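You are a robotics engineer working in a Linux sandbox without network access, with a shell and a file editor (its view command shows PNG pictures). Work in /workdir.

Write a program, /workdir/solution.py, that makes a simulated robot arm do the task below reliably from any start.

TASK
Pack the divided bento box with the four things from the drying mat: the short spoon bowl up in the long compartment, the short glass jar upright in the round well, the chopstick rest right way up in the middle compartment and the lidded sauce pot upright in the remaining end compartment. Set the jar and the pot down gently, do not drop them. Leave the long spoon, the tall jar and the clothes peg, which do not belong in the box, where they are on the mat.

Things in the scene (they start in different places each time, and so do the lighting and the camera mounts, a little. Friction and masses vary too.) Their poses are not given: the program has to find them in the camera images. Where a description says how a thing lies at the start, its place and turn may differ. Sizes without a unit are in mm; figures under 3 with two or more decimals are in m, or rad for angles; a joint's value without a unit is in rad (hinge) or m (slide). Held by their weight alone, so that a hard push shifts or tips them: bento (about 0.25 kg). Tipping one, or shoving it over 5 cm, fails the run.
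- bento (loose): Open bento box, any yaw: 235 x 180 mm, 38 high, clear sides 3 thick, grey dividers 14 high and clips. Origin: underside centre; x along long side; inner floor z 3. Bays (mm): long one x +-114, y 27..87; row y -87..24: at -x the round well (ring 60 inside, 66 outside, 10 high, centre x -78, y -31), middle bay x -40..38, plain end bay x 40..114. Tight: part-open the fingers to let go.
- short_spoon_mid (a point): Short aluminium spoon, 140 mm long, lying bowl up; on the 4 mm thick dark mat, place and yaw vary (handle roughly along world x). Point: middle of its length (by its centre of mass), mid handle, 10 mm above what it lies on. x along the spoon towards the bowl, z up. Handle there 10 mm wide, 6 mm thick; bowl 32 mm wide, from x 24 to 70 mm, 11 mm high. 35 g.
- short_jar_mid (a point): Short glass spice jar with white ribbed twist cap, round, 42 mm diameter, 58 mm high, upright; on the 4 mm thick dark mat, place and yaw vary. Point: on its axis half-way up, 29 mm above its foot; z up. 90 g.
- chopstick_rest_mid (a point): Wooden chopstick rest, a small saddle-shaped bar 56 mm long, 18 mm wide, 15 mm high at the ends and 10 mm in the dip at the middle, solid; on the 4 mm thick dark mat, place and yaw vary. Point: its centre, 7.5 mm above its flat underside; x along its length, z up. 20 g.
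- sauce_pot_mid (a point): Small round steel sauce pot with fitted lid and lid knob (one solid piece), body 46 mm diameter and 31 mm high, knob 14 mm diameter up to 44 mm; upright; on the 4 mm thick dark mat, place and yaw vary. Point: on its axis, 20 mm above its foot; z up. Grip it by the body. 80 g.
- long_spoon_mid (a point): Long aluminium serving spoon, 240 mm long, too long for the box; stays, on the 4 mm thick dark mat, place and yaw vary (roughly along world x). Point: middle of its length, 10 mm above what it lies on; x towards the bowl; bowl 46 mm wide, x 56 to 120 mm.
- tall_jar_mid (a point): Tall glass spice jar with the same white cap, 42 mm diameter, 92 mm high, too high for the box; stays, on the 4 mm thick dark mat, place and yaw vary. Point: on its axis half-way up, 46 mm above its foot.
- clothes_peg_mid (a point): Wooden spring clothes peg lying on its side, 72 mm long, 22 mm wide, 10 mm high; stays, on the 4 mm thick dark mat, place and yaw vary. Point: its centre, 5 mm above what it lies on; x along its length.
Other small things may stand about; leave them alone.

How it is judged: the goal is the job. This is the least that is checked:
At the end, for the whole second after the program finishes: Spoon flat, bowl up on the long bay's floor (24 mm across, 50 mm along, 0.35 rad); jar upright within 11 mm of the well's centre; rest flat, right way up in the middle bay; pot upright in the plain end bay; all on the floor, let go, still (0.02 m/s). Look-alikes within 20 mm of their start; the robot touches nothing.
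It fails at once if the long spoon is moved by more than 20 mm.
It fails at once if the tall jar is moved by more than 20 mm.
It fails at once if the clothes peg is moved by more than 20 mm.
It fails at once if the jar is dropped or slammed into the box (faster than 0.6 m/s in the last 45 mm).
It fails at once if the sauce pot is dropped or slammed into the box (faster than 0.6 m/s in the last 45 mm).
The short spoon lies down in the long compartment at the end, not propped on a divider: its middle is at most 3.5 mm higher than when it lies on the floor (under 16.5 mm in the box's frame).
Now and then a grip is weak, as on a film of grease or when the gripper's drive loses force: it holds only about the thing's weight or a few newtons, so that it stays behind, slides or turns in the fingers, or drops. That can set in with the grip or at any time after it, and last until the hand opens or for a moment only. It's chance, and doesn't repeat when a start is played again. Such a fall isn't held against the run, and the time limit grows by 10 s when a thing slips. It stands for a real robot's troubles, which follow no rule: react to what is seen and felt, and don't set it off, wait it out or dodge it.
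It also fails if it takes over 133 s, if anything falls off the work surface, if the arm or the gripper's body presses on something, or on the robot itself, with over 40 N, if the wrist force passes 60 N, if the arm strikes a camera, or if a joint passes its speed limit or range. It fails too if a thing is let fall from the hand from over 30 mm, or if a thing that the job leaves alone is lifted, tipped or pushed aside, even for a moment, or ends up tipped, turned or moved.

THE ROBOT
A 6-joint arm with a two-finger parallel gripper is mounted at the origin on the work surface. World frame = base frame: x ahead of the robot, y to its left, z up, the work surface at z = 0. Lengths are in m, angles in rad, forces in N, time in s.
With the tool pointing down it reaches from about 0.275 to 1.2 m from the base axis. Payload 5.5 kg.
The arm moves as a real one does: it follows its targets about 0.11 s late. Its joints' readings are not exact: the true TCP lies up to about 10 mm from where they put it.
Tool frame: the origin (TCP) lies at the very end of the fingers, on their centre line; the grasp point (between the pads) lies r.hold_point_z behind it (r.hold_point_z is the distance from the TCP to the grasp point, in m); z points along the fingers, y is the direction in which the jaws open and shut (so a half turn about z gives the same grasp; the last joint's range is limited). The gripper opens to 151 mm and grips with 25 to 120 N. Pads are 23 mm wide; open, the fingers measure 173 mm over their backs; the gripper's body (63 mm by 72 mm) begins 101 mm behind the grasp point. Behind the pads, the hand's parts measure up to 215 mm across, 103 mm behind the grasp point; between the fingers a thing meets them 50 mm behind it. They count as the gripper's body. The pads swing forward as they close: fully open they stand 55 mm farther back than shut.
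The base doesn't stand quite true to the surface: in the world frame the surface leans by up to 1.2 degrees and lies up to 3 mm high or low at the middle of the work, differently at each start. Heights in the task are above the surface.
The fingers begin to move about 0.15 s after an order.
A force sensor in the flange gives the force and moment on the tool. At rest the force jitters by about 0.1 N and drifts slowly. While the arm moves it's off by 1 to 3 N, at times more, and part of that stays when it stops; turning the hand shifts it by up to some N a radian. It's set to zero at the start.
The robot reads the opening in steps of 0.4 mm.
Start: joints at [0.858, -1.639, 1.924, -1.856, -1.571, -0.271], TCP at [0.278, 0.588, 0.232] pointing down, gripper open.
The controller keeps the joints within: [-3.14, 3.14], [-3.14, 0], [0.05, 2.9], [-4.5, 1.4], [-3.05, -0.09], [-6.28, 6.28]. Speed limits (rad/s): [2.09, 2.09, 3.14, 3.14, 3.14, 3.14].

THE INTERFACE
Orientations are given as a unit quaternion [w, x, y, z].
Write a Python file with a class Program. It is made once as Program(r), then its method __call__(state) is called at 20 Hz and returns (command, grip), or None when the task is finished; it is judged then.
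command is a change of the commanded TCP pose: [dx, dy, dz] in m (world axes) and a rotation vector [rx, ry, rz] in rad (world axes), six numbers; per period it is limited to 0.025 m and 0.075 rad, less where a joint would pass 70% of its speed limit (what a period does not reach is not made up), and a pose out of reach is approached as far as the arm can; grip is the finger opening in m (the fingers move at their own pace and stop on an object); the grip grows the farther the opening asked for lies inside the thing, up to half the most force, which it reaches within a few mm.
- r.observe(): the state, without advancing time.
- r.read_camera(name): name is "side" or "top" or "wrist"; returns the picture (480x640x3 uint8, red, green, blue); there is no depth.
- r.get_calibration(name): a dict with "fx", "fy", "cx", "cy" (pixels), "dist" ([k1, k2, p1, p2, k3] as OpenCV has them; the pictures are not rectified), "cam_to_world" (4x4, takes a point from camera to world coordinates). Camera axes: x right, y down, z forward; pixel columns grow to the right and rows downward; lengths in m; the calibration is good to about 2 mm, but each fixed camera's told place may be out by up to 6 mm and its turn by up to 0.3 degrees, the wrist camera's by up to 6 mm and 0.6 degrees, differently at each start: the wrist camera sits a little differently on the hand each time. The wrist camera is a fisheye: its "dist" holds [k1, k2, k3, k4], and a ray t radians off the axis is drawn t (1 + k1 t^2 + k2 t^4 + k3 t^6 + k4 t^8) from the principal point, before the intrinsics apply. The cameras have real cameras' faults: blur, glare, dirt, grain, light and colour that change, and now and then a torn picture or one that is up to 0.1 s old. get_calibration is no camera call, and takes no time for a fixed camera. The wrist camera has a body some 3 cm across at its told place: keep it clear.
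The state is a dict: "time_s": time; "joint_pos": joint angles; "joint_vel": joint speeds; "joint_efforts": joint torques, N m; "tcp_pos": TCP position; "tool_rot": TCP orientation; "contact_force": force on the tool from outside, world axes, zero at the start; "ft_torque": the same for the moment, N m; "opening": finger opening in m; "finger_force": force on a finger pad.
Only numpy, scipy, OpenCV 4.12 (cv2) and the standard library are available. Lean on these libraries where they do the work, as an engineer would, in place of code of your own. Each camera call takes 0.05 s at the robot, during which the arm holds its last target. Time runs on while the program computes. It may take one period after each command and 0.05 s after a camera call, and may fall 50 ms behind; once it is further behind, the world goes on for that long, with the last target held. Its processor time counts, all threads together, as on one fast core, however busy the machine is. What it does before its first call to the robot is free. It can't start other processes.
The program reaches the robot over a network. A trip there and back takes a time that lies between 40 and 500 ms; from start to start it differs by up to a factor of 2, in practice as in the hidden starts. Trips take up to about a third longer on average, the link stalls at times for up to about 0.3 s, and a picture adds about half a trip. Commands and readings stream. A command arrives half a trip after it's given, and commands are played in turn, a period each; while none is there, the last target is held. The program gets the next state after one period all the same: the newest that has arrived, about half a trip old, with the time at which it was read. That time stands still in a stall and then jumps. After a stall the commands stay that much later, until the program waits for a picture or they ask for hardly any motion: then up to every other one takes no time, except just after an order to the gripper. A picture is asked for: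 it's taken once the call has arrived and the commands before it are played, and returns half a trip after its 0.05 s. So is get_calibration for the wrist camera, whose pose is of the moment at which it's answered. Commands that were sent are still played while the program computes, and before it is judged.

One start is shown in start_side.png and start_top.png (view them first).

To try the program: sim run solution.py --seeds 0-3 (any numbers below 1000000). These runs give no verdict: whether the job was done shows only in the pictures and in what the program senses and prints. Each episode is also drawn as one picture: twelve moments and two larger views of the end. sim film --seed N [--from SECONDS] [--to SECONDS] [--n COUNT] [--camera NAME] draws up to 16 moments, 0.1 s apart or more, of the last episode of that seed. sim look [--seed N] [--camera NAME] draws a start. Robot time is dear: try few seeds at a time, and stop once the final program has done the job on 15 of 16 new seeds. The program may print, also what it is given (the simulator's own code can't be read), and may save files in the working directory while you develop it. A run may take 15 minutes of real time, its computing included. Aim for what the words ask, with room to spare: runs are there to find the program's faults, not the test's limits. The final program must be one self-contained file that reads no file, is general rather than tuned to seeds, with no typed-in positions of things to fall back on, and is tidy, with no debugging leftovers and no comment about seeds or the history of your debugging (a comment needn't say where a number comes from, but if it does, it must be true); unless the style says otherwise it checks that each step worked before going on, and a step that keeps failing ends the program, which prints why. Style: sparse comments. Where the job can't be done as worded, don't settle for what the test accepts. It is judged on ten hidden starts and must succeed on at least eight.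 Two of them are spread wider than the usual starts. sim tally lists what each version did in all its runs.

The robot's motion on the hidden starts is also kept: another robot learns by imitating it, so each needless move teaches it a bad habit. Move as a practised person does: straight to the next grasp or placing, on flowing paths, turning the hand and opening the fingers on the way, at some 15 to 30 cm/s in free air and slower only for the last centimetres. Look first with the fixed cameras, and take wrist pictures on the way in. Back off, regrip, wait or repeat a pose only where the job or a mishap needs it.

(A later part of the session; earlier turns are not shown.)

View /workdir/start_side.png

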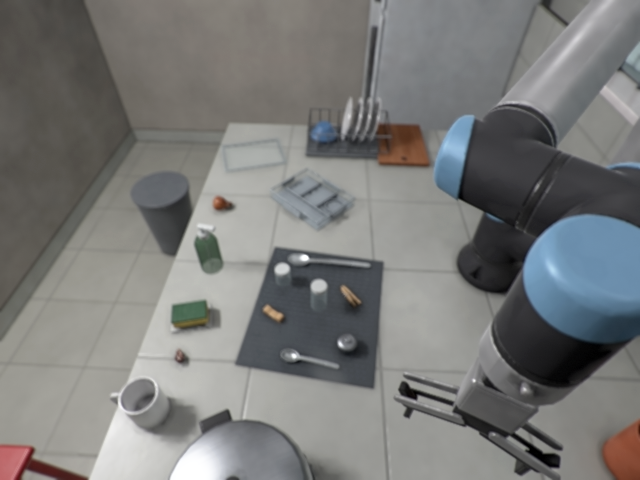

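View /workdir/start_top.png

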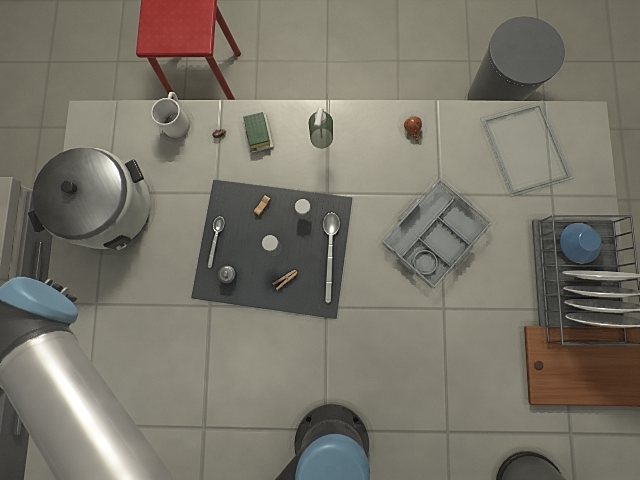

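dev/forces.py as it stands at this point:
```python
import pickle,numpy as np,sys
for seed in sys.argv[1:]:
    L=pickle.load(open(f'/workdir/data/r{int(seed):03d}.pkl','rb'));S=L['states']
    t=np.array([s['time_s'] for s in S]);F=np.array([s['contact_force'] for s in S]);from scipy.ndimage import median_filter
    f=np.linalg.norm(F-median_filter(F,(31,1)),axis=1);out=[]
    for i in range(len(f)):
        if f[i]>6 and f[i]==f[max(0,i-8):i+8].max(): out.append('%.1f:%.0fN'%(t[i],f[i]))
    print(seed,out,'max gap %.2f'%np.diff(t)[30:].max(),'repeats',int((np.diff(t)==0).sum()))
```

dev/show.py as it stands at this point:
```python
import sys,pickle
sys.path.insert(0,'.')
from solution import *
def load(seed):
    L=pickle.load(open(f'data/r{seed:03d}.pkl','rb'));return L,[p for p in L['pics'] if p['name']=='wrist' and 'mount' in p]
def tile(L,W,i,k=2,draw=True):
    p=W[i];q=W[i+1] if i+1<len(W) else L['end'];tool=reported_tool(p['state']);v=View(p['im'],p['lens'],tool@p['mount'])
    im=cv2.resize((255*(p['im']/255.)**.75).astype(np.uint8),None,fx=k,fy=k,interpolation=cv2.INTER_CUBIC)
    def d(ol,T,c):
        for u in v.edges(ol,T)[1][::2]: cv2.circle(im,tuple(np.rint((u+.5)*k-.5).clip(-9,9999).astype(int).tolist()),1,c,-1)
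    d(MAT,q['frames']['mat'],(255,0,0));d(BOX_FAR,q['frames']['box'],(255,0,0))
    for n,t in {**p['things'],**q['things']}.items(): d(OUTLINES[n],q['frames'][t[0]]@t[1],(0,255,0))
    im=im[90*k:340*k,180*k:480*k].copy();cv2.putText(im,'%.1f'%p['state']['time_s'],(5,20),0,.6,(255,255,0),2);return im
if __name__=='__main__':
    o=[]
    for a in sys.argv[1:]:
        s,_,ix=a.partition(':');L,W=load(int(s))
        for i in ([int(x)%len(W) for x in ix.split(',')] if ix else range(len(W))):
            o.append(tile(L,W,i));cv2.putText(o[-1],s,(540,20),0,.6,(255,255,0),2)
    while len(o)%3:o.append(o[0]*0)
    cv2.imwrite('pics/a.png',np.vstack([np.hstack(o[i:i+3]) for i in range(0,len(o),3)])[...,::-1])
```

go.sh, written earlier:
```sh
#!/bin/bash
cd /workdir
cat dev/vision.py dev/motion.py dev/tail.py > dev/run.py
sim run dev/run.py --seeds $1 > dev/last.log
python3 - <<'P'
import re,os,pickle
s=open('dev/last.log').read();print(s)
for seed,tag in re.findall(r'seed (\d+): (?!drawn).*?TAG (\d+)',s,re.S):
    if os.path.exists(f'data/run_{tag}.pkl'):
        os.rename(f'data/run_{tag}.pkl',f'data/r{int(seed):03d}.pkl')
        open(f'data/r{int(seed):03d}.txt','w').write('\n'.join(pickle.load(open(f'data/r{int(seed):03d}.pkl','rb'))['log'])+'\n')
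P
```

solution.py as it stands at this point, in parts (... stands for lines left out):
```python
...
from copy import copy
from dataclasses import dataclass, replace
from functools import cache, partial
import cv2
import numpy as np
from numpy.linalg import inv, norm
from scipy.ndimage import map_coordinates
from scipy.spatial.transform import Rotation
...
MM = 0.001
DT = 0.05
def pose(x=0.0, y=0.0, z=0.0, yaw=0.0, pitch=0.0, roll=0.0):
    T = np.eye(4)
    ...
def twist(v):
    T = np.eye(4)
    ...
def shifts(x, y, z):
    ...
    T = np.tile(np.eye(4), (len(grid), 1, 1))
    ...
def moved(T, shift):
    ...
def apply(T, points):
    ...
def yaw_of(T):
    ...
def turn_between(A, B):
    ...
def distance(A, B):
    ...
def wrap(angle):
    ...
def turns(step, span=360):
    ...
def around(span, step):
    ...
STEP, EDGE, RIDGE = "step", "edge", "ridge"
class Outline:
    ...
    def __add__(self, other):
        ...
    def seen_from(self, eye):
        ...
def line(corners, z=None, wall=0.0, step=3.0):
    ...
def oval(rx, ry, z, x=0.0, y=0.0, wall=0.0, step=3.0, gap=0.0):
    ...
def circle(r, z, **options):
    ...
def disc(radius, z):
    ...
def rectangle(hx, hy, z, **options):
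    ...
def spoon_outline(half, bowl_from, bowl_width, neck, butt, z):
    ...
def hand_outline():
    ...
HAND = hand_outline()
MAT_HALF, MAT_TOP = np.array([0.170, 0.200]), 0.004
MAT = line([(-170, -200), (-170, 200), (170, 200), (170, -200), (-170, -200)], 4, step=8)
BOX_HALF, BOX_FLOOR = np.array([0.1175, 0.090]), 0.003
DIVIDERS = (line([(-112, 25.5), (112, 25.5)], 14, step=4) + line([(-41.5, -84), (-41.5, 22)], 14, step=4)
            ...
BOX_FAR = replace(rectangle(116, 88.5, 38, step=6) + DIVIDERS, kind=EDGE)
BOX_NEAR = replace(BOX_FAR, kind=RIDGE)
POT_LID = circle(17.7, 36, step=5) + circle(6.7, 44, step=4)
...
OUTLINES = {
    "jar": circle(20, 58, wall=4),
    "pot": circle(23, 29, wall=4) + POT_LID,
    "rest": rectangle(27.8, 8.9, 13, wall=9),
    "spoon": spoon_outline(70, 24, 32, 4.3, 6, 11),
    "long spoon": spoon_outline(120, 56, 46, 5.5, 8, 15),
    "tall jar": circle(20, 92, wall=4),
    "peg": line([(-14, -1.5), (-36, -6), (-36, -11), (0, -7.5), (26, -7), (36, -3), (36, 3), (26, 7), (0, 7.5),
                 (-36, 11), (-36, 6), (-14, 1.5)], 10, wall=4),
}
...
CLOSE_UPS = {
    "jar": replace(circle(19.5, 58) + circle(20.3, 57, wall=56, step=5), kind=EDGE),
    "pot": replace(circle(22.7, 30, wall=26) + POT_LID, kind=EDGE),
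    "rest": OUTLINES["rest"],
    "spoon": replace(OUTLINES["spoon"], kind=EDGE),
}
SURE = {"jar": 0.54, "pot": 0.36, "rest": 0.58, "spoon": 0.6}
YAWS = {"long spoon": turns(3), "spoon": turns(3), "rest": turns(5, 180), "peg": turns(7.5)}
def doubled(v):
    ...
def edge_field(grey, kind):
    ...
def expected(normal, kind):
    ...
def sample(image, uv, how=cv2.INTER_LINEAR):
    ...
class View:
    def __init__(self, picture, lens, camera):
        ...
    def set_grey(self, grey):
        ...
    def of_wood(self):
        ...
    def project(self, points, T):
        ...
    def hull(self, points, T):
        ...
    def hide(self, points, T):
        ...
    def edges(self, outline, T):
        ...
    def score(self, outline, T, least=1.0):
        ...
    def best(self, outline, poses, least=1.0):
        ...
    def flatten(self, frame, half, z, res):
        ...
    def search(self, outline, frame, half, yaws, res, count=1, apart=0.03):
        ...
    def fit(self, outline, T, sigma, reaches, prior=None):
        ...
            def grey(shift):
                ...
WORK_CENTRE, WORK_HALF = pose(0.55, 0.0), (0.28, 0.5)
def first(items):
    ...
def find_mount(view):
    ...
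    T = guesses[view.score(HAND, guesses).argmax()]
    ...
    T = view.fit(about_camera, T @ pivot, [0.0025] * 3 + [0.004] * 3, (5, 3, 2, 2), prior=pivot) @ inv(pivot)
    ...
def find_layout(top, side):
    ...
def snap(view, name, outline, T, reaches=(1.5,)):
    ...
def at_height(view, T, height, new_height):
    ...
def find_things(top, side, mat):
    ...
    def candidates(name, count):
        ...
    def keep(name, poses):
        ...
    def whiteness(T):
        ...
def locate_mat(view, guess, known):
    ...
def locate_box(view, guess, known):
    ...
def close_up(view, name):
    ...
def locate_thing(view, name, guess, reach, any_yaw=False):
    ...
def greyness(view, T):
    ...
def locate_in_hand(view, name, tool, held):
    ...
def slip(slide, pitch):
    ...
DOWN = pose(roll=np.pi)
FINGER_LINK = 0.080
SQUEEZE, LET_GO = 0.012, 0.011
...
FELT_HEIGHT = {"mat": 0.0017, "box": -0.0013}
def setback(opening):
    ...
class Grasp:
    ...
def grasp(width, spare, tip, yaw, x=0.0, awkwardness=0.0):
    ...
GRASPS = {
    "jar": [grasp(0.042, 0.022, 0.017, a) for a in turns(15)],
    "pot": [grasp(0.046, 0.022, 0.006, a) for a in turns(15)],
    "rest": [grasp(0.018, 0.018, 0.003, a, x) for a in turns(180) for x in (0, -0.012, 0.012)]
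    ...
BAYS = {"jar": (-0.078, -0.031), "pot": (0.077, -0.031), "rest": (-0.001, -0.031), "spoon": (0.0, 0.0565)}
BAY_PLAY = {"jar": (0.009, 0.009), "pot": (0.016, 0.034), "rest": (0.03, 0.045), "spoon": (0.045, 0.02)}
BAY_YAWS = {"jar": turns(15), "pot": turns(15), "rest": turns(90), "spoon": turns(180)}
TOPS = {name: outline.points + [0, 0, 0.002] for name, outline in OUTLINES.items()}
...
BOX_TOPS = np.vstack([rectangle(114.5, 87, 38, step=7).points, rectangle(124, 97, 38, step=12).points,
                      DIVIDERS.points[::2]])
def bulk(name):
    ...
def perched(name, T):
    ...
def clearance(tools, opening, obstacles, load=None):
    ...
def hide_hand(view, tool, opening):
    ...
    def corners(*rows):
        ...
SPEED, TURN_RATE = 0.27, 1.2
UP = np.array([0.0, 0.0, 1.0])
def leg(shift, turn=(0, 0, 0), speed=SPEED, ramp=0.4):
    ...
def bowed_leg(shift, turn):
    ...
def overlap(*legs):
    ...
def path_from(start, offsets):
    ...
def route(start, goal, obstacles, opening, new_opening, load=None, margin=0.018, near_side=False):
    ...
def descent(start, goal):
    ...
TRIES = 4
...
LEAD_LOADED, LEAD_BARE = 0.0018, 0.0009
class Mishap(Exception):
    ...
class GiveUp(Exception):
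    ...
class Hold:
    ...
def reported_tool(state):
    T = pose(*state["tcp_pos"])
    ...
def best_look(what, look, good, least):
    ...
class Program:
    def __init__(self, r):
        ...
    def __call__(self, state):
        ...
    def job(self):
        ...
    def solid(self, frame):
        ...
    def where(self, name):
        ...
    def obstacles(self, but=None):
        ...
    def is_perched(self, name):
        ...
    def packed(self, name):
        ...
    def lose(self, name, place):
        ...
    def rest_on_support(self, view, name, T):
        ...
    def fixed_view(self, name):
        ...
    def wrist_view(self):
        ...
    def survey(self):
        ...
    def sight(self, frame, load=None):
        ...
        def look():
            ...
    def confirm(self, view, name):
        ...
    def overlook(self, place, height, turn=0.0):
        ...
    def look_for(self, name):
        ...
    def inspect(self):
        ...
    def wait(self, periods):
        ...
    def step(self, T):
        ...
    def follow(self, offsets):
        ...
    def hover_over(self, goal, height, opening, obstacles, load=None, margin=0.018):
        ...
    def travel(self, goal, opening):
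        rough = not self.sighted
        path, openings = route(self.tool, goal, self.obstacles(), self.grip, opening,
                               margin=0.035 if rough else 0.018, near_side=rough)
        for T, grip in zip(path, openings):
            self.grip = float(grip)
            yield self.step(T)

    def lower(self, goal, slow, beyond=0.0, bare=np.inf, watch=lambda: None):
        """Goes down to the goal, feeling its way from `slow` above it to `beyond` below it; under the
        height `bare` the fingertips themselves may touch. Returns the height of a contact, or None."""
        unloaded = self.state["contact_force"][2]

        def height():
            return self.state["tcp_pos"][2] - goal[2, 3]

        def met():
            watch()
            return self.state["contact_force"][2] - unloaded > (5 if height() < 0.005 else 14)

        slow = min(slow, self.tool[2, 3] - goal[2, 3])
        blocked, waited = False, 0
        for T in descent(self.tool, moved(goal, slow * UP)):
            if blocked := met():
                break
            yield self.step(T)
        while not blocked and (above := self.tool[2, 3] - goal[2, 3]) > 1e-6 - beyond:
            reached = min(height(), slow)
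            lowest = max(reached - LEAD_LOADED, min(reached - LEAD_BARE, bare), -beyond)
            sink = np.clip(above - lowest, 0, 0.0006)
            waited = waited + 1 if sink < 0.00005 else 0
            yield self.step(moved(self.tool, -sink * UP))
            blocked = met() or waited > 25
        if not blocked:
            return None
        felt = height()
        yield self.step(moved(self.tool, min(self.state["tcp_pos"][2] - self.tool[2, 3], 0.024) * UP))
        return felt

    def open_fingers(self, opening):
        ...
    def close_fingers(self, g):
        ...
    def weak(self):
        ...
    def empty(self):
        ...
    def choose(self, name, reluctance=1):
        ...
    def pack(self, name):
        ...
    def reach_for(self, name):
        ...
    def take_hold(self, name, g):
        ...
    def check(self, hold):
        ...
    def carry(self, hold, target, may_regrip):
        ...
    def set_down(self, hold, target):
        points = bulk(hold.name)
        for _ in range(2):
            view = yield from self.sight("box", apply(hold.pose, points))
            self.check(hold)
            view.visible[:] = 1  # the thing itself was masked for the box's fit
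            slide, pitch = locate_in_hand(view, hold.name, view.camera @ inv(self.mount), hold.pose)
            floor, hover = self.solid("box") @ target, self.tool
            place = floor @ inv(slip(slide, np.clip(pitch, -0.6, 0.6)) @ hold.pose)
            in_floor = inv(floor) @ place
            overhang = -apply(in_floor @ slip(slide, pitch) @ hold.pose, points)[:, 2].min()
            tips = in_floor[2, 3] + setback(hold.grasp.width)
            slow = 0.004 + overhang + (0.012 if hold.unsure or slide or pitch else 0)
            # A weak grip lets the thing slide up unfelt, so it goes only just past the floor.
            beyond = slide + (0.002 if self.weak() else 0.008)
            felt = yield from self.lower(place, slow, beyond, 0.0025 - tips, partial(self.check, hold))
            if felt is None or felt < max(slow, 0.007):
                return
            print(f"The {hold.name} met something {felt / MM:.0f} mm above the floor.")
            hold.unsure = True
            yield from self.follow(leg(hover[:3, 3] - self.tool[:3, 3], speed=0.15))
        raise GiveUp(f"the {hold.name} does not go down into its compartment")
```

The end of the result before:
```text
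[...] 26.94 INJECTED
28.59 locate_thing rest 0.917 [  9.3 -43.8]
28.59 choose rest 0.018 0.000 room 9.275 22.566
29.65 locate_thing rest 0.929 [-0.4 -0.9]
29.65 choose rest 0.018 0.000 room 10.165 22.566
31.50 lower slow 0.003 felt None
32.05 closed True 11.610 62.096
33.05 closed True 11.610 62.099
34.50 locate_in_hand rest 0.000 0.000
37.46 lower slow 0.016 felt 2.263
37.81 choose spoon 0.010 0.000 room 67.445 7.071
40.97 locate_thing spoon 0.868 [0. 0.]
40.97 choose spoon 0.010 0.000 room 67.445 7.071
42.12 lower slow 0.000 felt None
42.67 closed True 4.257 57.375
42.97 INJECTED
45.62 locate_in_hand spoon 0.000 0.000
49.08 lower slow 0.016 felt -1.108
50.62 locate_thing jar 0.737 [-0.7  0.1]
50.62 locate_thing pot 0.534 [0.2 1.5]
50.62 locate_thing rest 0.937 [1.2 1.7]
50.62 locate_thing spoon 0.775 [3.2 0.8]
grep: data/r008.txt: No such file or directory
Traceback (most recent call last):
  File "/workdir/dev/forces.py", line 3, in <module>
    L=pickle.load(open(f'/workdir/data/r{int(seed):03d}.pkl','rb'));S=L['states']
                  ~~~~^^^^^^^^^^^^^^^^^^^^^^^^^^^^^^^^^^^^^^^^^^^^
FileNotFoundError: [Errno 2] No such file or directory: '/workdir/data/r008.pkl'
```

```bash
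cd /workdir; sim film --seed 8 --from 19.2 --to 19.85 --n 6 --camera wrist
```

View /workdir/pics/part_3_8.png

```text
picture: /workdir/pics/part_3_8.png
```

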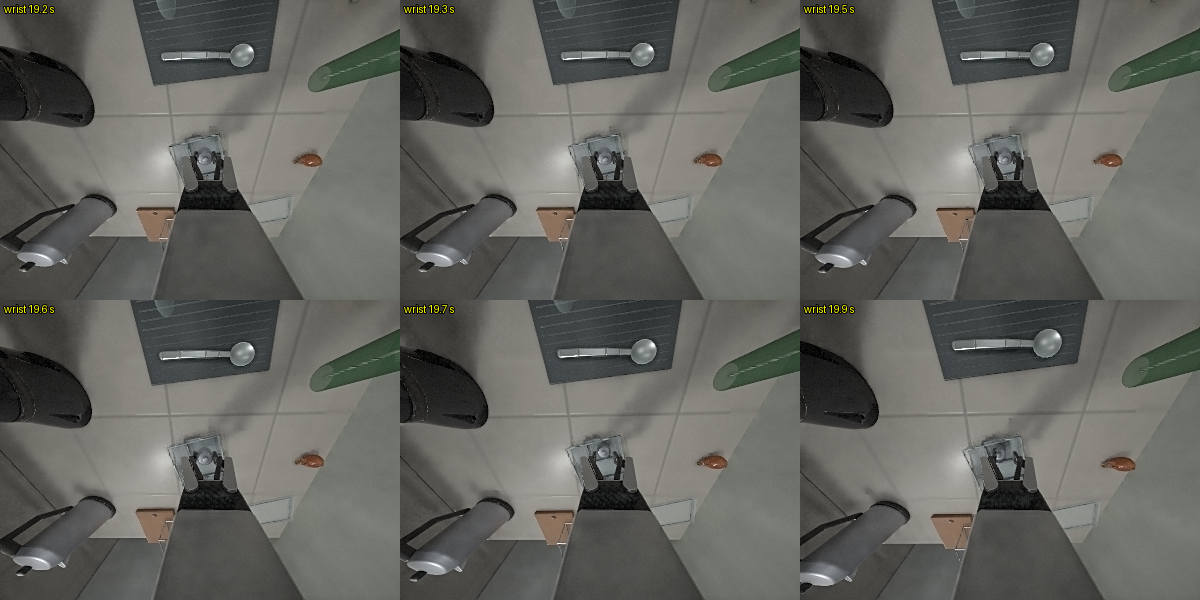

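```bash
cd /workdir; python3 - <<'E'
s=open('solution.py').read()
def rep(a,b,n=1):
    global s
    assert s.count(a)==n,(a,s.count(a)); s=s.replace(a,b)
rep("bare=np.inf, watch=lambda: None):","bare=np.inf, alarm=lambda: False):")
rep("Returns the height of a contact, or None.","Returns the height at which a contact\n        or the alarm stopped it, or None.")
rep('''            watch()
            return self.state["contact_force"][2] - unloaded''','''            return alarm() or self.state["contact_force"][2] - unloaded''')
rep('''        felt = height()
        yield self.step(moved(self.tool, min(self.state["tcp_pos"][2] - self.tool[2, 3], 0.024) * UP))
        return felt''','''        felt = height()
        while (ahead := goal[2, 3] + felt - self.tool[2, 3]) > 1e-6:
            yield self.step(moved(self.tool, min(ahead, 0.024) * UP))
        return felt''')
a=s.index("            felt = yield from self.lower(place")
s=s[:a]+'''            firm, loosened = not self.weak(), False

            def slipping():
                nonlocal loosened
                loosened = firm and self.weak() and self.state["tcp_pos"][2] > place[2, 3] + slow + 0.002
                return loosened or self.empty()

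            felt = yield from self.lower(place, slow, beyond, 0.0025 - tips, slipping)
            self.check(hold)
            hold.unsure = True
            if loosened:
                print(f"The grip on the {hold.name} loosened on the way down.")
            elif felt is None or felt < max(slow, 0.007):
                return
            else:
                print(f"The {hold.name} met something {felt / MM:.0f} mm above the floor.")
                yield from self.follow(leg(hover[:3, 3] - self.tool[:3, 3], speed=0.15))
        raise GiveUp(f"the {hold.name} does not go down into its compartment")
'''
rep('''        points = bulk(hold.name)
        for _ in range(2):''','''        points = bulk(hold.name)
        for _ in range(3):''')
open('solution.py','w').write(s)
E
dev/go.sh 8 "dict(pot=(56,3,.002),rest=(58,3,.002))"; dev/go.sh 2 "dict(jar=(48,3,.001),spoon=(66,3,.002))"; grep -hvE "locate_mat|locate_box" data/r008.txt data/r002.txt | uniq;  python3 dev/forces.py 8 2
```

```text
seed 8: ran (41.18 s, 0.96 s of it while the program computed)
  peaks (forces smoothed over 0.04 s; joint_speed as a share of its limit): {'wrist_N': 19.71, 'joint_speed': 0.39}
  printed:
    TAG 72798
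    The grip on the pot loosened on the way down.
    The pot: it slipped from the fingers.
    The grip on the rest loosened on the way down.
    The rest: it slipped from the fingers.
    All four things are seen in their places.
seed 8 drawn, picture: /workdir/pics/film_44_8.png
1 run

seed 2: ran (39.37 s, 1.68 s of it while the program computed)
  peaks (forces smoothed over 0.04 s; joint_speed as a share of its limit): {'wrist_N': 18.18, 'joint_speed': 0.32}
  printed:
    TAG 46140
    The grip on the jar loosened on the way down.
    The grip on the spoon loosened on the way down.
    The spoon: it slipped from the fingers.
    All four things are seen in their places.
seed 2 drawn, picture: /workdir/pics/film_45_2.png
1 run

0.00 find_mount 0.853
0.00 find_layout 0.664
0.00 choose jar 0.042 0.000 room 66.342 11.751
3.53 locate_thing jar 0.853 [-1.3  0.1]
3.53 choose jar 0.042 0.000 room 66.625 11.751
4.89 lower slow 0.000 felt None
5.34 closed True 39.861 60.536
7.84 locate_in_hand jar 0.000 0.000
9.65 lower slow 0.004 felt -0.326
9.95 choose pot 0.046 0.000 room 51.380 12.138
13.20 locate_thing pot 0.663 [-0.8 -1.3]
13.20 choose pot 0.046 0.000 room 52.574 12.138
14.35 lower slow 0.000 felt None
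14.75 closed True 43.731 51.727
17.45 locate_in_hand pot 0.000 0.000
17.83 INJECTED
18.08 lower slow 0.004 felt 56.146
18.18 locate_in_hand pot 0.024 0.000
18.44 lower slow 0.016 felt 26.712
19.39 locate_thing pot 0.617 [ 6.2 10.9]
19.39 choose rest 0.018 0.000 room 65.561 22.566
22.11 locate_thing rest 0.937 [0. 0.]
22.11 choose rest 0.018 0.000 room 65.561 22.566
23.27 lower slow 0.000 felt None
23.77 closed True 12.771 61.306
26.57 locate_in_hand rest 0.000 0.000
26.89 INJECTED
27.09 lower slow 0.004 felt 57.177
27.19 locate_in_hand rest 0.000 0.000
27.36 lower slow 0.016 felt 54.952
28.31 locate_thing rest 0.949 [3.6 5.5]
28.31 choose spoon 0.010 0.000 room 94.876 7.071
31.68 locate_thing spoon 0.865 [ 0.5 -0.7]
31.68 choose spoon 0.010 0.000 room 94.150 7.071
32.83 lower slow 0.000 felt None
33.38 closed True 4.257 57.349
36.58 locate_in_hand spoon 0.000 0.000
38.15 lower slow 0.004 felt 0.526
39.65 locate_thing jar 0.709 [-0.2 -0.1]
39.65 locate_thing pot 0.585 [-0.  -0.6]
39.65 locate_thing rest 0.952 [0. 0.]
39.65 locate_thing spoon 0.786 [-0.  -0.6]
0.00 find_mount 0.796
0.00 find_layout 0.666
0.00 choose jar 0.042 0.000 room 36.166 11.751
3.90 locate_thing jar 0.803 [0. 0.]
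3.90 choose jar 0.042 0.000 room 36.166 11.751
5.19 lower slow 0.000 felt None
5.64 closed True 39.861 60.578
7.64 locate_in_hand jar 0.000 0.000
8.38 INJECTED
8.58 lower slow 0.004 felt 31.252
8.68 locate_in_hand jar 0.026 0.000
11.10 lower slow 0.016 felt -2.360
11.40 choose pot 0.046 0.000 room 13.783 12.411
12.85 locate_thing pot 0.506 [-0.1 -0.2]
12.85 choose pot 0.046 0.000 room 13.592 12.411
13.98 lower slow 0.000 felt None
14.48 closed True 43.344 60.618
16.33 locate_in_hand pot 0.000 0.000
18.27 lower slow 0.004 felt -2.093
18.57 choose rest 0.018 0.000 room 27.041 22.566
21.07 locate_thing rest 0.948 [-0.8 -1.9]
21.07 choose rest 0.018 0.000 room 28.701 22.566
22.30 lower slow 0.000 felt None
22.80 closed True 12.384 61.160
25.15 locate_in_hand rest 0.000 0.000
26.96 lower slow 0.004 felt -0.259
27.26 choose spoon 0.010 0.000 room 61.190 7.071
29.96 locate_thing spoon 0.854 [-1.1 -1.1]
29.96 choose spoon 0.010 0.000 room 61.528 7.071
31.22 lower slow 0.000 felt None
31.77 closed True 4.257 57.987
34.72 locate_in_hand spoon 0.000 0.000
35.39 INJECTED
35.59 lower slow 0.004 felt 36.554
35.69 locate_in_hand spoon 0.000 0.000
35.88 lower slow 0.016 felt 30.597
36.88 locate_thing spoon 0.697 [ -0.4 -11.4]
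37.83 locate_thing jar 0.752 [1.9 0.2]
37.83 locate_thing pot 0.597 [ 0.5 -0.6]
37.83 locate_thing rest 0.952 [ 0.8 -1.5]
37.83 locate_thing spoon 0.719 [0.9 0.4]
8 ['5.3:17N', '9.7:23N', '14.8:21N', '23.7:20N', '33.3:15N', '38.1:18N'] max gap 0.31 repeats 7
2 ['5.6:7N', '11.2:17N', '14.5:10N', '18.3:21N', '22.9:14N', '27.0:9N', '31.8:9N'] max gap 0.42 repeats 6
```

```bash
cd /workdir; python3 - <<'E'
s=open('solution.py').read()
a='''loosened on the way down.")
'''
assert s.count(a)==1
open('solution.py','w').write(s.replace(a,a+"                yield from self.wait(5)\n"))
import sys;sys.path.insert(0,'dev')
from show import *
for seed in (2,8,15,16,17,18,19):
    L,W=load(seed);print(seed,[round(float(norm(p['state']['tcp_pos']-p['tool'][:3,3]))*1e3,1) for p in W])
E
python3 dev/show.py 8:-1 2:-1 19:-1; awk 'length>120' solution.py; python3 -m pyflakes solution.py 2>/dev/null; sed -n '/^# ------.* the job/,$p' solution.py
```

View /workdir/pics/a.png

```text
2 [0.2, 0.3, 1.2, 0.1, 0.2, 0.2, 0.5, 0.2, 0.5, 0.5, 1.0, 0.2, 0.2]
8 [0.7, 0.3, 0.3, 0.7, 1.4, 0.2, 0.3, 0.2, 0.6, 0.2, 0.3, 0.3, 0.0]
15 [0.2, 0.4, 0.2, 0.2, 0.2, 0.2, 0.1, 0.3, 0.0]
16 [0.3, 0.4, 0.2, 0.3, 0.1, 0.2, 0.1, 0.2, 0.2, 0.6, 0.0]
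17 [0.2, 0.2, 0.2, 0.3, 0.2, 0.2, 0.2, 0.5, 0.0]
18 [0.7, 0.3, 0.1, 0.2, 0.2, 0.2, 0.1, 0.2, 0.2, 0.3, 0.1]
19 [0.3, 0.3, 0.2, 0.3, 0.1, 0.1, 0.1, 0.2, 0.1, 0.3, 0.0]
# ---------------------------------------------------------------- the job

TRIES = 4
# While feeling for contact the target leads the measured TCP by this much at most, which bounds
# the force however late the readings are. Bare fingertips are stiffer than a held thing.
LEAD_LOADED, LEAD_BARE = 0.0018, 0.0009


class Mishap(Exception):
    """A step went wrong and the thing should be tried again."""


class GiveUp(Exception):
    pass


@dataclass
class Hold:
    name: str
    grasp: Grasp
    pose: np.ndarray  # of the thing, in the tool frame
    opening: float
    last_felt: np.ndarray  # the tool's pose when the thing was last felt
    unsure: bool


def reported_tool(state):
    T = pose(*state["tcp_pos"])
    T[:3, :3] = Rotation.from_quat(state["tool_rot"], scalar_first=True).as_matrix()
    return T


def best_look(what, look, good, least):
    """Repeats a look until it scores `good`, three times at most."""
    results = []
    while len(results) < 3 and not (results and results[-1][0] >= good):
        results.append(look())
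    score, result = max(results, key=first)
    if score < least:
        raise GiveUp(f"cannot make out {what} (score {score:.2f})")
    return result


class Program:
    def __init__(self, r):
        self.r = r
        self.frames = {}
        self.things = {}  # name: (frame, pose in it)
        self.missing = {}  # name: where it was last known
        self.sighted = set()
        self.steps = self.job()

    def __call__(self, state):
        self.state = state
        try:
            return next(self.steps, None)
        except GiveUp as reason:
            print(f"Stopped: {reason}.")
            return None

    def job(self):
        self.tool, self.grip = reported_tool(self.state), self.state["opening"]
        self.survey()
        tries, trouble = dict.fromkeys(GRASPS, 0), {}
        while todo := [name for name in GRASPS if not self.packed(name)]:
            name = todo[0]
            tries[name] += 1
            if tries[name] > TRIES:
                raise GiveUp(f"the {name} could not be packed in {TRIES} tries ({trouble.get(name, 'out of place')})")
            try:
                if name in self.missing:
                    yield from self.look_for(name)
                if not self.packed(name):
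                    yield from self.pack(name)
            except Mishap as mishap:
                trouble[name] = str(mishap)
                print(f"The {name}: {mishap}.")
            if all(map(self.packed, GRASPS)):
                yield from self.inspect()
        print("All four things are seen in their places.")

    # -- what is where

    def solid(self, frame):
        return self.frames[frame] @ pose(z=FELT_HEIGHT[frame])

    def where(self, name):
        frame, T = self.things[name]
        return self.solid(frame) @ T

    def obstacles(self, but=None):
        return np.vstack([apply(self.solid("box"), BOX_TOPS)]
                         + [apply(self.where(name), TOPS[name]) for name in self.things if name != but])

    def is_perched(self, name):
        return perched(name, inv(self.frames["box"]) @ self.where(name))

    def packed(self, name):
        frame, T = self.things.get(name, (None, None))
        return frame == "box" and (abs(T[:2, 3] - BAYS[name]) < BAY_PLAY[name]).all() and not self.is_perched(name)

    def lose(self, name, place):
        self.things.pop(name, None)
        self.missing[name] = place

    def rest_on_support(self, view, name, T):
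        """Notes a thing as lying on the box's floor, the mat or the table, whichever is under it."""
        in_box, on_mat = (inv(self.frames[frame]) @ T for frame in ("box", "mat"))
        off_box, off_mat = (abs(in_box[:2, 3]) - BOX_HALF).max(), (abs(on_mat[:2, 3]) - MAT_HALF).max()
        frame, local = ("box", in_box) if off_box < off_mat else ("mat", on_mat)
        z = BOX_FLOOR if off_box < 0 else np.interp(off_mat, [0, 0.045], [MAT_TOP, 0])
        height = TOPS[name][:, 2].mean()
        local = inv(self.frames[frame]) @ at_height(view, T, height, height + z - local[2, 3])
        self.things[name] = frame, pose(*local[:2, 3], z, yaw_of(local))

    # -- seeing

    def fixed_view(self, name):
        lens = self.r.get_calibration(name)
        return View(self.r.read_camera(name), lens, lens["cam_to_world"])

    def wrist_view(self):
        picture = self.r.read_camera("wrist")
        return View(picture, self.lens, reported_tool(self.r.observe()) @ self.mount)

    def survey(self):
        self.lens = self.r.get_calibration("wrist")
        told = inv(self.tool) @ self.lens["cam_to_world"]
        self.mount = best_look("the hand", lambda: find_mount(View(self.r.read_camera("wrist"), self.lens, told)),
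                               0.65, 0.3)
        mat, box, things = best_look("the mat, the box and the things",
                                     lambda: find_layout(self.fixed_view("top"), self.fixed_view("side")), 0.5, 0.2)
        self.frames = {"mat": mat, "box": box}
        self.things = {name: ("mat", T) for name, T in things.items()}

    def sight(self, frame, load=None):
        """Takes a wrist picture and corrects the frame's pose by it."""
        locate, good, least = {"mat": (locate_mat, 0.75, 0.45), "box": (locate_box, 0.45, 0.25)}[frame]
        old, looks = self.frames[frame], []

        def look():
            view = self.wrist_view()
            hide_hand(view, view.camera @ inv(self.mount), self.state["opening"])
            if load is not None:
                view.hide(load, self.tool)
            score, T = locate(view, old, frame in self.sighted and not looks)
            looks.append(score)
            return score, (view, T if score >= least else old)

        yield from self.wait(2)
        view, self.frames[frame] = best_look(f"the {frame}", look, good, -1 if frame in self.sighted else least)
        if not self.sighted:
            self.frames["box"] = self.frames["mat"] @ inv(old) @ self.frames["box"]
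        self.sighted.add(frame)
        reached = view.camera @ inv(self.mount)
        if norm(reached[:3, 3] - self.tool[:3, 3]) > 0.002:
            self.tool = reached
        return view

    def confirm(self, view, name):
        """Corrects a thing's pose by a view; False if it is not to be seen there."""
        frame, local = self.things[name]
        near, far = (locate_thing(view, name, self.frames[frame] @ local, reach) for reach in (0.004, 0.018))
        score, T = far if far[0] > near[0] + 0.05 else near
        if score < SURE[name] - 0.12:
            return False
        self.things[name] = frame, inv(self.frames[frame]) @ T
        return True

    def overlook(self, place, height, turn=0.0):
        """Moves the wrist camera above a place."""
        goal = pose(*place[:3, 3], yaw_of(self.tool) + turn) @ DOWN @ pose(-0.09, 0, -height)
        yield from self.travel(goal, min(self.grip, 0.04))

    def look_for(self, name):
        place = self.missing[name]
        off = {frame: norm(np.maximum(abs((inv(self.frames[frame]) @ place)[:2, 3]) - half, 0))
               for frame, half in (("mat", MAT_HALF), ("box", BOX_HALF))}
        frame = min(off, key=off.get)
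        local = inv(self.frames[frame]) @ place
        ground = self.frames[frame] @ pose(*local[:2, 3], 0.002)
        unwind = np.copysign(np.pi / 2, self.state["joint_pos"][5])
        for height, turn, reach in ((0.12, 0, 0.11), (0.17, unwind, 0.2)):
            yield from self.overlook(ground, height, turn)
            view = yield from self.sight(frame)
            for other in self.things:
                view.hide(bulk(other), self.where(other))
            score, T = locate_thing(view, name, ground, reach, any_yaw=True)
            if score >= SURE[name]:
                self.rest_on_support(view, name, T)
                del self.missing[name]
                return
        raise GiveUp(f"the {name} is not to be found the right way up near where it was last known")

    def inspect(self):
        yield from self.overlook(self.frames["box"] @ pose(0, 0.03), 0.13)
        view = yield from self.sight("box")
        for name in GRASPS:
            if not self.confirm(view, name):
                print(f"The {name} is not seen in its place.")
                self.lose(name, self.where(name))

    # -- moving

    def wait(self, periods):
        for _ in range(periods):
            yield np.zeros(6), self.grip

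    def step(self, T):
        command = np.r_[T[:3, 3] - self.tool[:3, 3], turn_between(self.tool, T)]
        self.tool = T
        return command, self.grip

    def follow(self, offsets):
        for T in path_from(self.tool, offsets):
            yield self.step(T)

    def hover_over(self, goal, height, opening, obstacles, load=None, margin=0.018):
        options = np.array([moved(goal, (height + extra) * UP) for extra in np.arange(0, 0.1, 0.01)])
        clear = clearance(options, opening, obstacles, load) >= margin
        return options[clear.argmax() if clear.any() else -1]

    def travel(self, goal, opening):
        rough = not self.sighted
        path, openings = route(self.tool, goal, self.obstacles(), self.grip, opening,
                               margin=0.035 if rough else 0.018, near_side=rough)
        for T, grip in zip(path, openings):
            self.grip = float(grip)
            yield self.step(T)

    def lower(self, goal, slow, beyond=0.0, bare=np.inf, alarm=lambda: False):
        """Goes down to the goal, feeling its way from `slow` above it to `beyond` below it; under the
        height `bare` the fingertips themselves may touch. Returns the height at which a contact
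        or the alarm stopped it, or None."""
        unloaded = self.state["contact_force"][2]

        def height():
            return self.state["tcp_pos"][2] - goal[2, 3]

        def met():
            return alarm() or self.state["contact_force"][2] - unloaded > (5 if height() < 0.005 else 14)

        slow = min(slow, self.tool[2, 3] - goal[2, 3])
        blocked, waited = False, 0
        for T in descent(self.tool, moved(goal, slow * UP)):
            if blocked := met():
                break
            yield self.step(T)
        while not blocked and (above := self.tool[2, 3] - goal[2, 3]) > 1e-6 - beyond:
            reached = min(height(), slow)
            lowest = max(reached - LEAD_LOADED, min(reached - LEAD_BARE, bare), -beyond)
            sink = np.clip(above - lowest, 0, 0.0006)
            waited = waited + 1 if sink < 0.00005 else 0
            yield self.step(moved(self.tool, -sink * UP))
            blocked = met() or waited > 25
        if not blocked:
            return None
        felt = height()
        while (ahead := goal[2, 3] + felt - self.tool[2, 3]) > 1e-6:
            yield self.step(moved(self.tool, min(ahead, 0.024) * UP))
        return felt

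    def open_fingers(self, opening):
        self.grip = opening
        for _ in range(50):
            yield from self.wait(1)
            if self.state["opening"] > opening - 0.004:
                return
        raise GiveUp("the fingers do not open")

    def close_fingers(self, g):
        """Closes softly on the thing; True once it is held firmly."""
        for grip in np.linspace(g.width + 0.004, max(g.width - SQUEEZE, 0), 8):
            self.grip = float(grip)
            yield from self.wait(1)
        for _ in range(25):
            squeezed = self.state["finger_force"] > 40
            yield from self.wait(1)
            if self.empty():
                break
            if squeezed and self.state["finger_force"] > 40:
                return abs(self.state["opening"] - g.width) < 0.009
        return False

    def weak(self):
        return self.state["finger_force"] < 25

    def empty(self):
        return self.state["opening"] < self.grip + 0.0012 and self.state["finger_force"] < 5

    # -- packing

    def choose(self, name, reluctance=1):
        """The grasp and the pose in the box that leave room for the hand and need the least turning."""
        thing, box, obstacles = self.where(name), self.solid("box"), self.obstacles(but=name)
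        grasps = GRASPS[name]
        picks = np.array([thing @ g.tool for g in grasps])
        pick_rooms = clearance(picks, [g.opening for g in grasps], obstacles)
        targets = [pose(*BAYS[name], BOX_FLOOR, yaw) for yaw in BAY_YAWS[name]]
        place_rooms, options = {}, []
        for g, pick, pick_room in zip(grasps, picks, pick_rooms):
            for target in targets:
                in_box = target @ g.tool
                place, key = box @ in_box, (in_box.round(4) + 0).tobytes()
                if key not in place_rooms:
                    place_rooms[key] = clearance(place[None], g.width + LET_GO, obstacles)[0]
                to_pick, to_place = wrap(yaw_of(pick) - yaw_of(self.tool)), wrap(yaw_of(place) - yaw_of(pick))
                wound = max(abs(self.state["joint_pos"][5] - turn) for turn in (to_pick, to_pick + to_place))
                poor_first_view = "box" not in self.sighted and in_box[:2, 0] @ in_box[:2, 3] > 0
                camera_out = max(abs(T[1] @ self.mount[:, 3]) for T in (pick, place)) - WORK_HALF[1] + 0.04
                cost = (reluctance * abs(to_pick) + abs(to_place) + g.awkwardness + 2 * poor_first_view
                        + 10 * max(wound - 4, 0) + 60 * max(camera_out, 0)
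                        + 400 * max(0.015 - pick_room, 0) + 400 * max(0.009 - place_rooms[key], 0))
                options.append((cost, g, target))
        return min(options, key=first)[1:]

    def pack(self, name):
        g, target, off_mat = yield from self.reach_for(name)
        for may_regrip in (True, True, False):
            yield from self.take_hold(name, g)
            hold = Hold(name, g, inv(self.tool) @ self.where(name), self.state["opening"], self.tool, off_mat)
            if (yield from self.carry(hold, target, may_regrip)):
                break
            print(f"The grip on the {name} is weak; gripping again.")
        yield from self.set_down(hold, target)
        yield from self.open_fingers(g.width + LET_GO)
        self.things[name] = "box", target

    def reach_for(self, name):
        """Brings the open fingers round the thing."""
        g, _ = self.choose(name)
        hover = self.hover_over(self.where(name) @ g.tool @ pose(-0.015), 0.07, g.opening, self.obstacles(),
                                margin=0.018 if self.sighted else 0.035)
        yield from self.travel(hover, g.opening)
        for _ in range(2):
            view = yield from self.sight(self.things[name][0])
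            if self.confirm(view, name):
                break
        else:
            self.lose(name, self.where(name))
            raise Mishap("it is not where it was seen")
        frame, local = self.things[name]
        if askew := self.is_perched(name):
            view, outline = close_up(view, name)
            T = view.fit(outline, self.frames[frame] @ local, [0.01, 0.01, 0.012, 0.15, 0.2, 0.1], (4, 3, 2, 2))
            x, y, z = (inv(self.frames[frame]) @ T)[:3, 3]
            self.things[name] = frame, pose(x, y, max(z, local[2, 3]), yaw_of(local))
        g, target = self.choose(name, reluctance=5)
        self.grip = g.opening
        # Heights are less sure off the mat: grip higher there, and feel the way.
        off_mat = frame != "mat" or bool((abs(local[:2, 3]) > MAT_HALF).any())
        goal = moved(self.where(name) @ g.tool, off_mat * (0.0005 if name in YAWS else 0.006) * UP)
        felt = yield from self.lower(goal, 0.012 if askew else 0.003 * off_mat)
        if felt is not None:
            yield self.step(moved(self.tool, (MM + setback(g.opening) - setback(g.width - SQUEEZE / 2)) * UP))
            if felt > 0.008:
                raise Mishap("the fingers met something on the way down")
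        return g, target, off_mat

    def take_hold(self, name, g):
        for _ in range(2):
            if (yield from self.close_fingers(g)):
                return
            missed = self.empty()
            yield from self.open_fingers(g.opening)
            if missed:
                self.lose(name, self.where(name))
                raise Mishap("the fingers closed on nothing")
        raise Mishap("the fingers got no firm hold")

    def check(self, hold):
        opening = self.state["opening"]
        hold.unsure |= self.weak() or abs(opening - hold.opening) > MM
        if self.state["finger_force"] > 0.5 or opening > hold.opening - MM:
            hold.last_felt = reported_tool(self.state)
        if self.empty():
            self.lose(hold.name, hold.last_felt @ hold.pose)
            raise Mishap("it slipped from the fingers")

    def carry(self, hold, target, may_regrip):
        """Brings the thing over its place; False if the grip failed at once and was let go."""
        start, width = self.tool, hold.grasp.width
        obstacles, load = self.obstacles(but=hold.name), apply(hold.pose, bulk(hold.name))
        margin = 0.018 if "box" in self.sighted else 0.03
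        hover = self.hover_over(self.solid("box") @ target @ inv(hold.pose), 0.06, width, obstacles, load, margin)
        path, _ = route(start, hover, obstacles, width, width, load, margin)
        command = np.zeros(6)
        try:
            for T in path:
                self.check(hold)
                if may_regrip and self.weak() and norm(self.tool[:3, 3] - start[:3, 3]) < 0.011:
                    self.grip = hold.grasp.opening
                    yield self.step(start)
                    yield from self.open_fingers(self.grip)
                    return False
                command, grip = self.step(T)
                yield command, grip
        except Mishap:
            yield from self.follow(np.outer(np.cumsum([0.75, 0.5, 0.3, 0.1]), command))
            raise
        return True

    def set_down(self, hold, target):
        points = bulk(hold.name)
        for _ in range(3):
            view = yield from self.sight("box", apply(hold.pose, points))
            self.check(hold)
            view.visible[:] = 1  # the thing itself was masked for the box's fit
            slide, pitch = locate_in_hand(view, hold.name, view.camera @ inv(self.mount), hold.pose)
            floor, hover = self.solid("box") @ target, self.tool
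            place = floor @ inv(slip(slide, np.clip(pitch, -0.6, 0.6)) @ hold.pose)
            in_floor = inv(floor) @ place
            overhang = -apply(in_floor @ slip(slide, pitch) @ hold.pose, points)[:, 2].min()
            tips = in_floor[2, 3] + setback(hold.grasp.width)
            slow = 0.004 + overhang + (0.012 if hold.unsure or slide or pitch else 0)
            # A weak grip lets the thing slide up unfelt, so it goes only just past the floor.
            beyond = slide + (0.002 if self.weak() else 0.008)
            firm, loosened = not self.weak(), False

            def slipping():
                nonlocal loosened
                loosened = firm and self.weak() and self.state["tcp_pos"][2] > place[2, 3] + slow + 0.002
                return loosened or self.empty()

            felt = yield from self.lower(place, slow, beyond, 0.0025 - tips, slipping)
            self.check(hold)
            hold.unsure = True
            if loosened:
                print(f"The grip on the {hold.name} loosened on the way down.")
                yield from self.wait(5)
            elif felt is None or felt < max(slow, 0.007):
                return
            else:
                print(f"The {hold.name} met something {felt / MM:.0f} mm above the floor.")
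                yield from self.follow(leg(hover[:3, 3] - self.tool[:3, 3], speed=0.15))
        raise GiveUp(f"the {hold.name} does not go down into its compartment")
```

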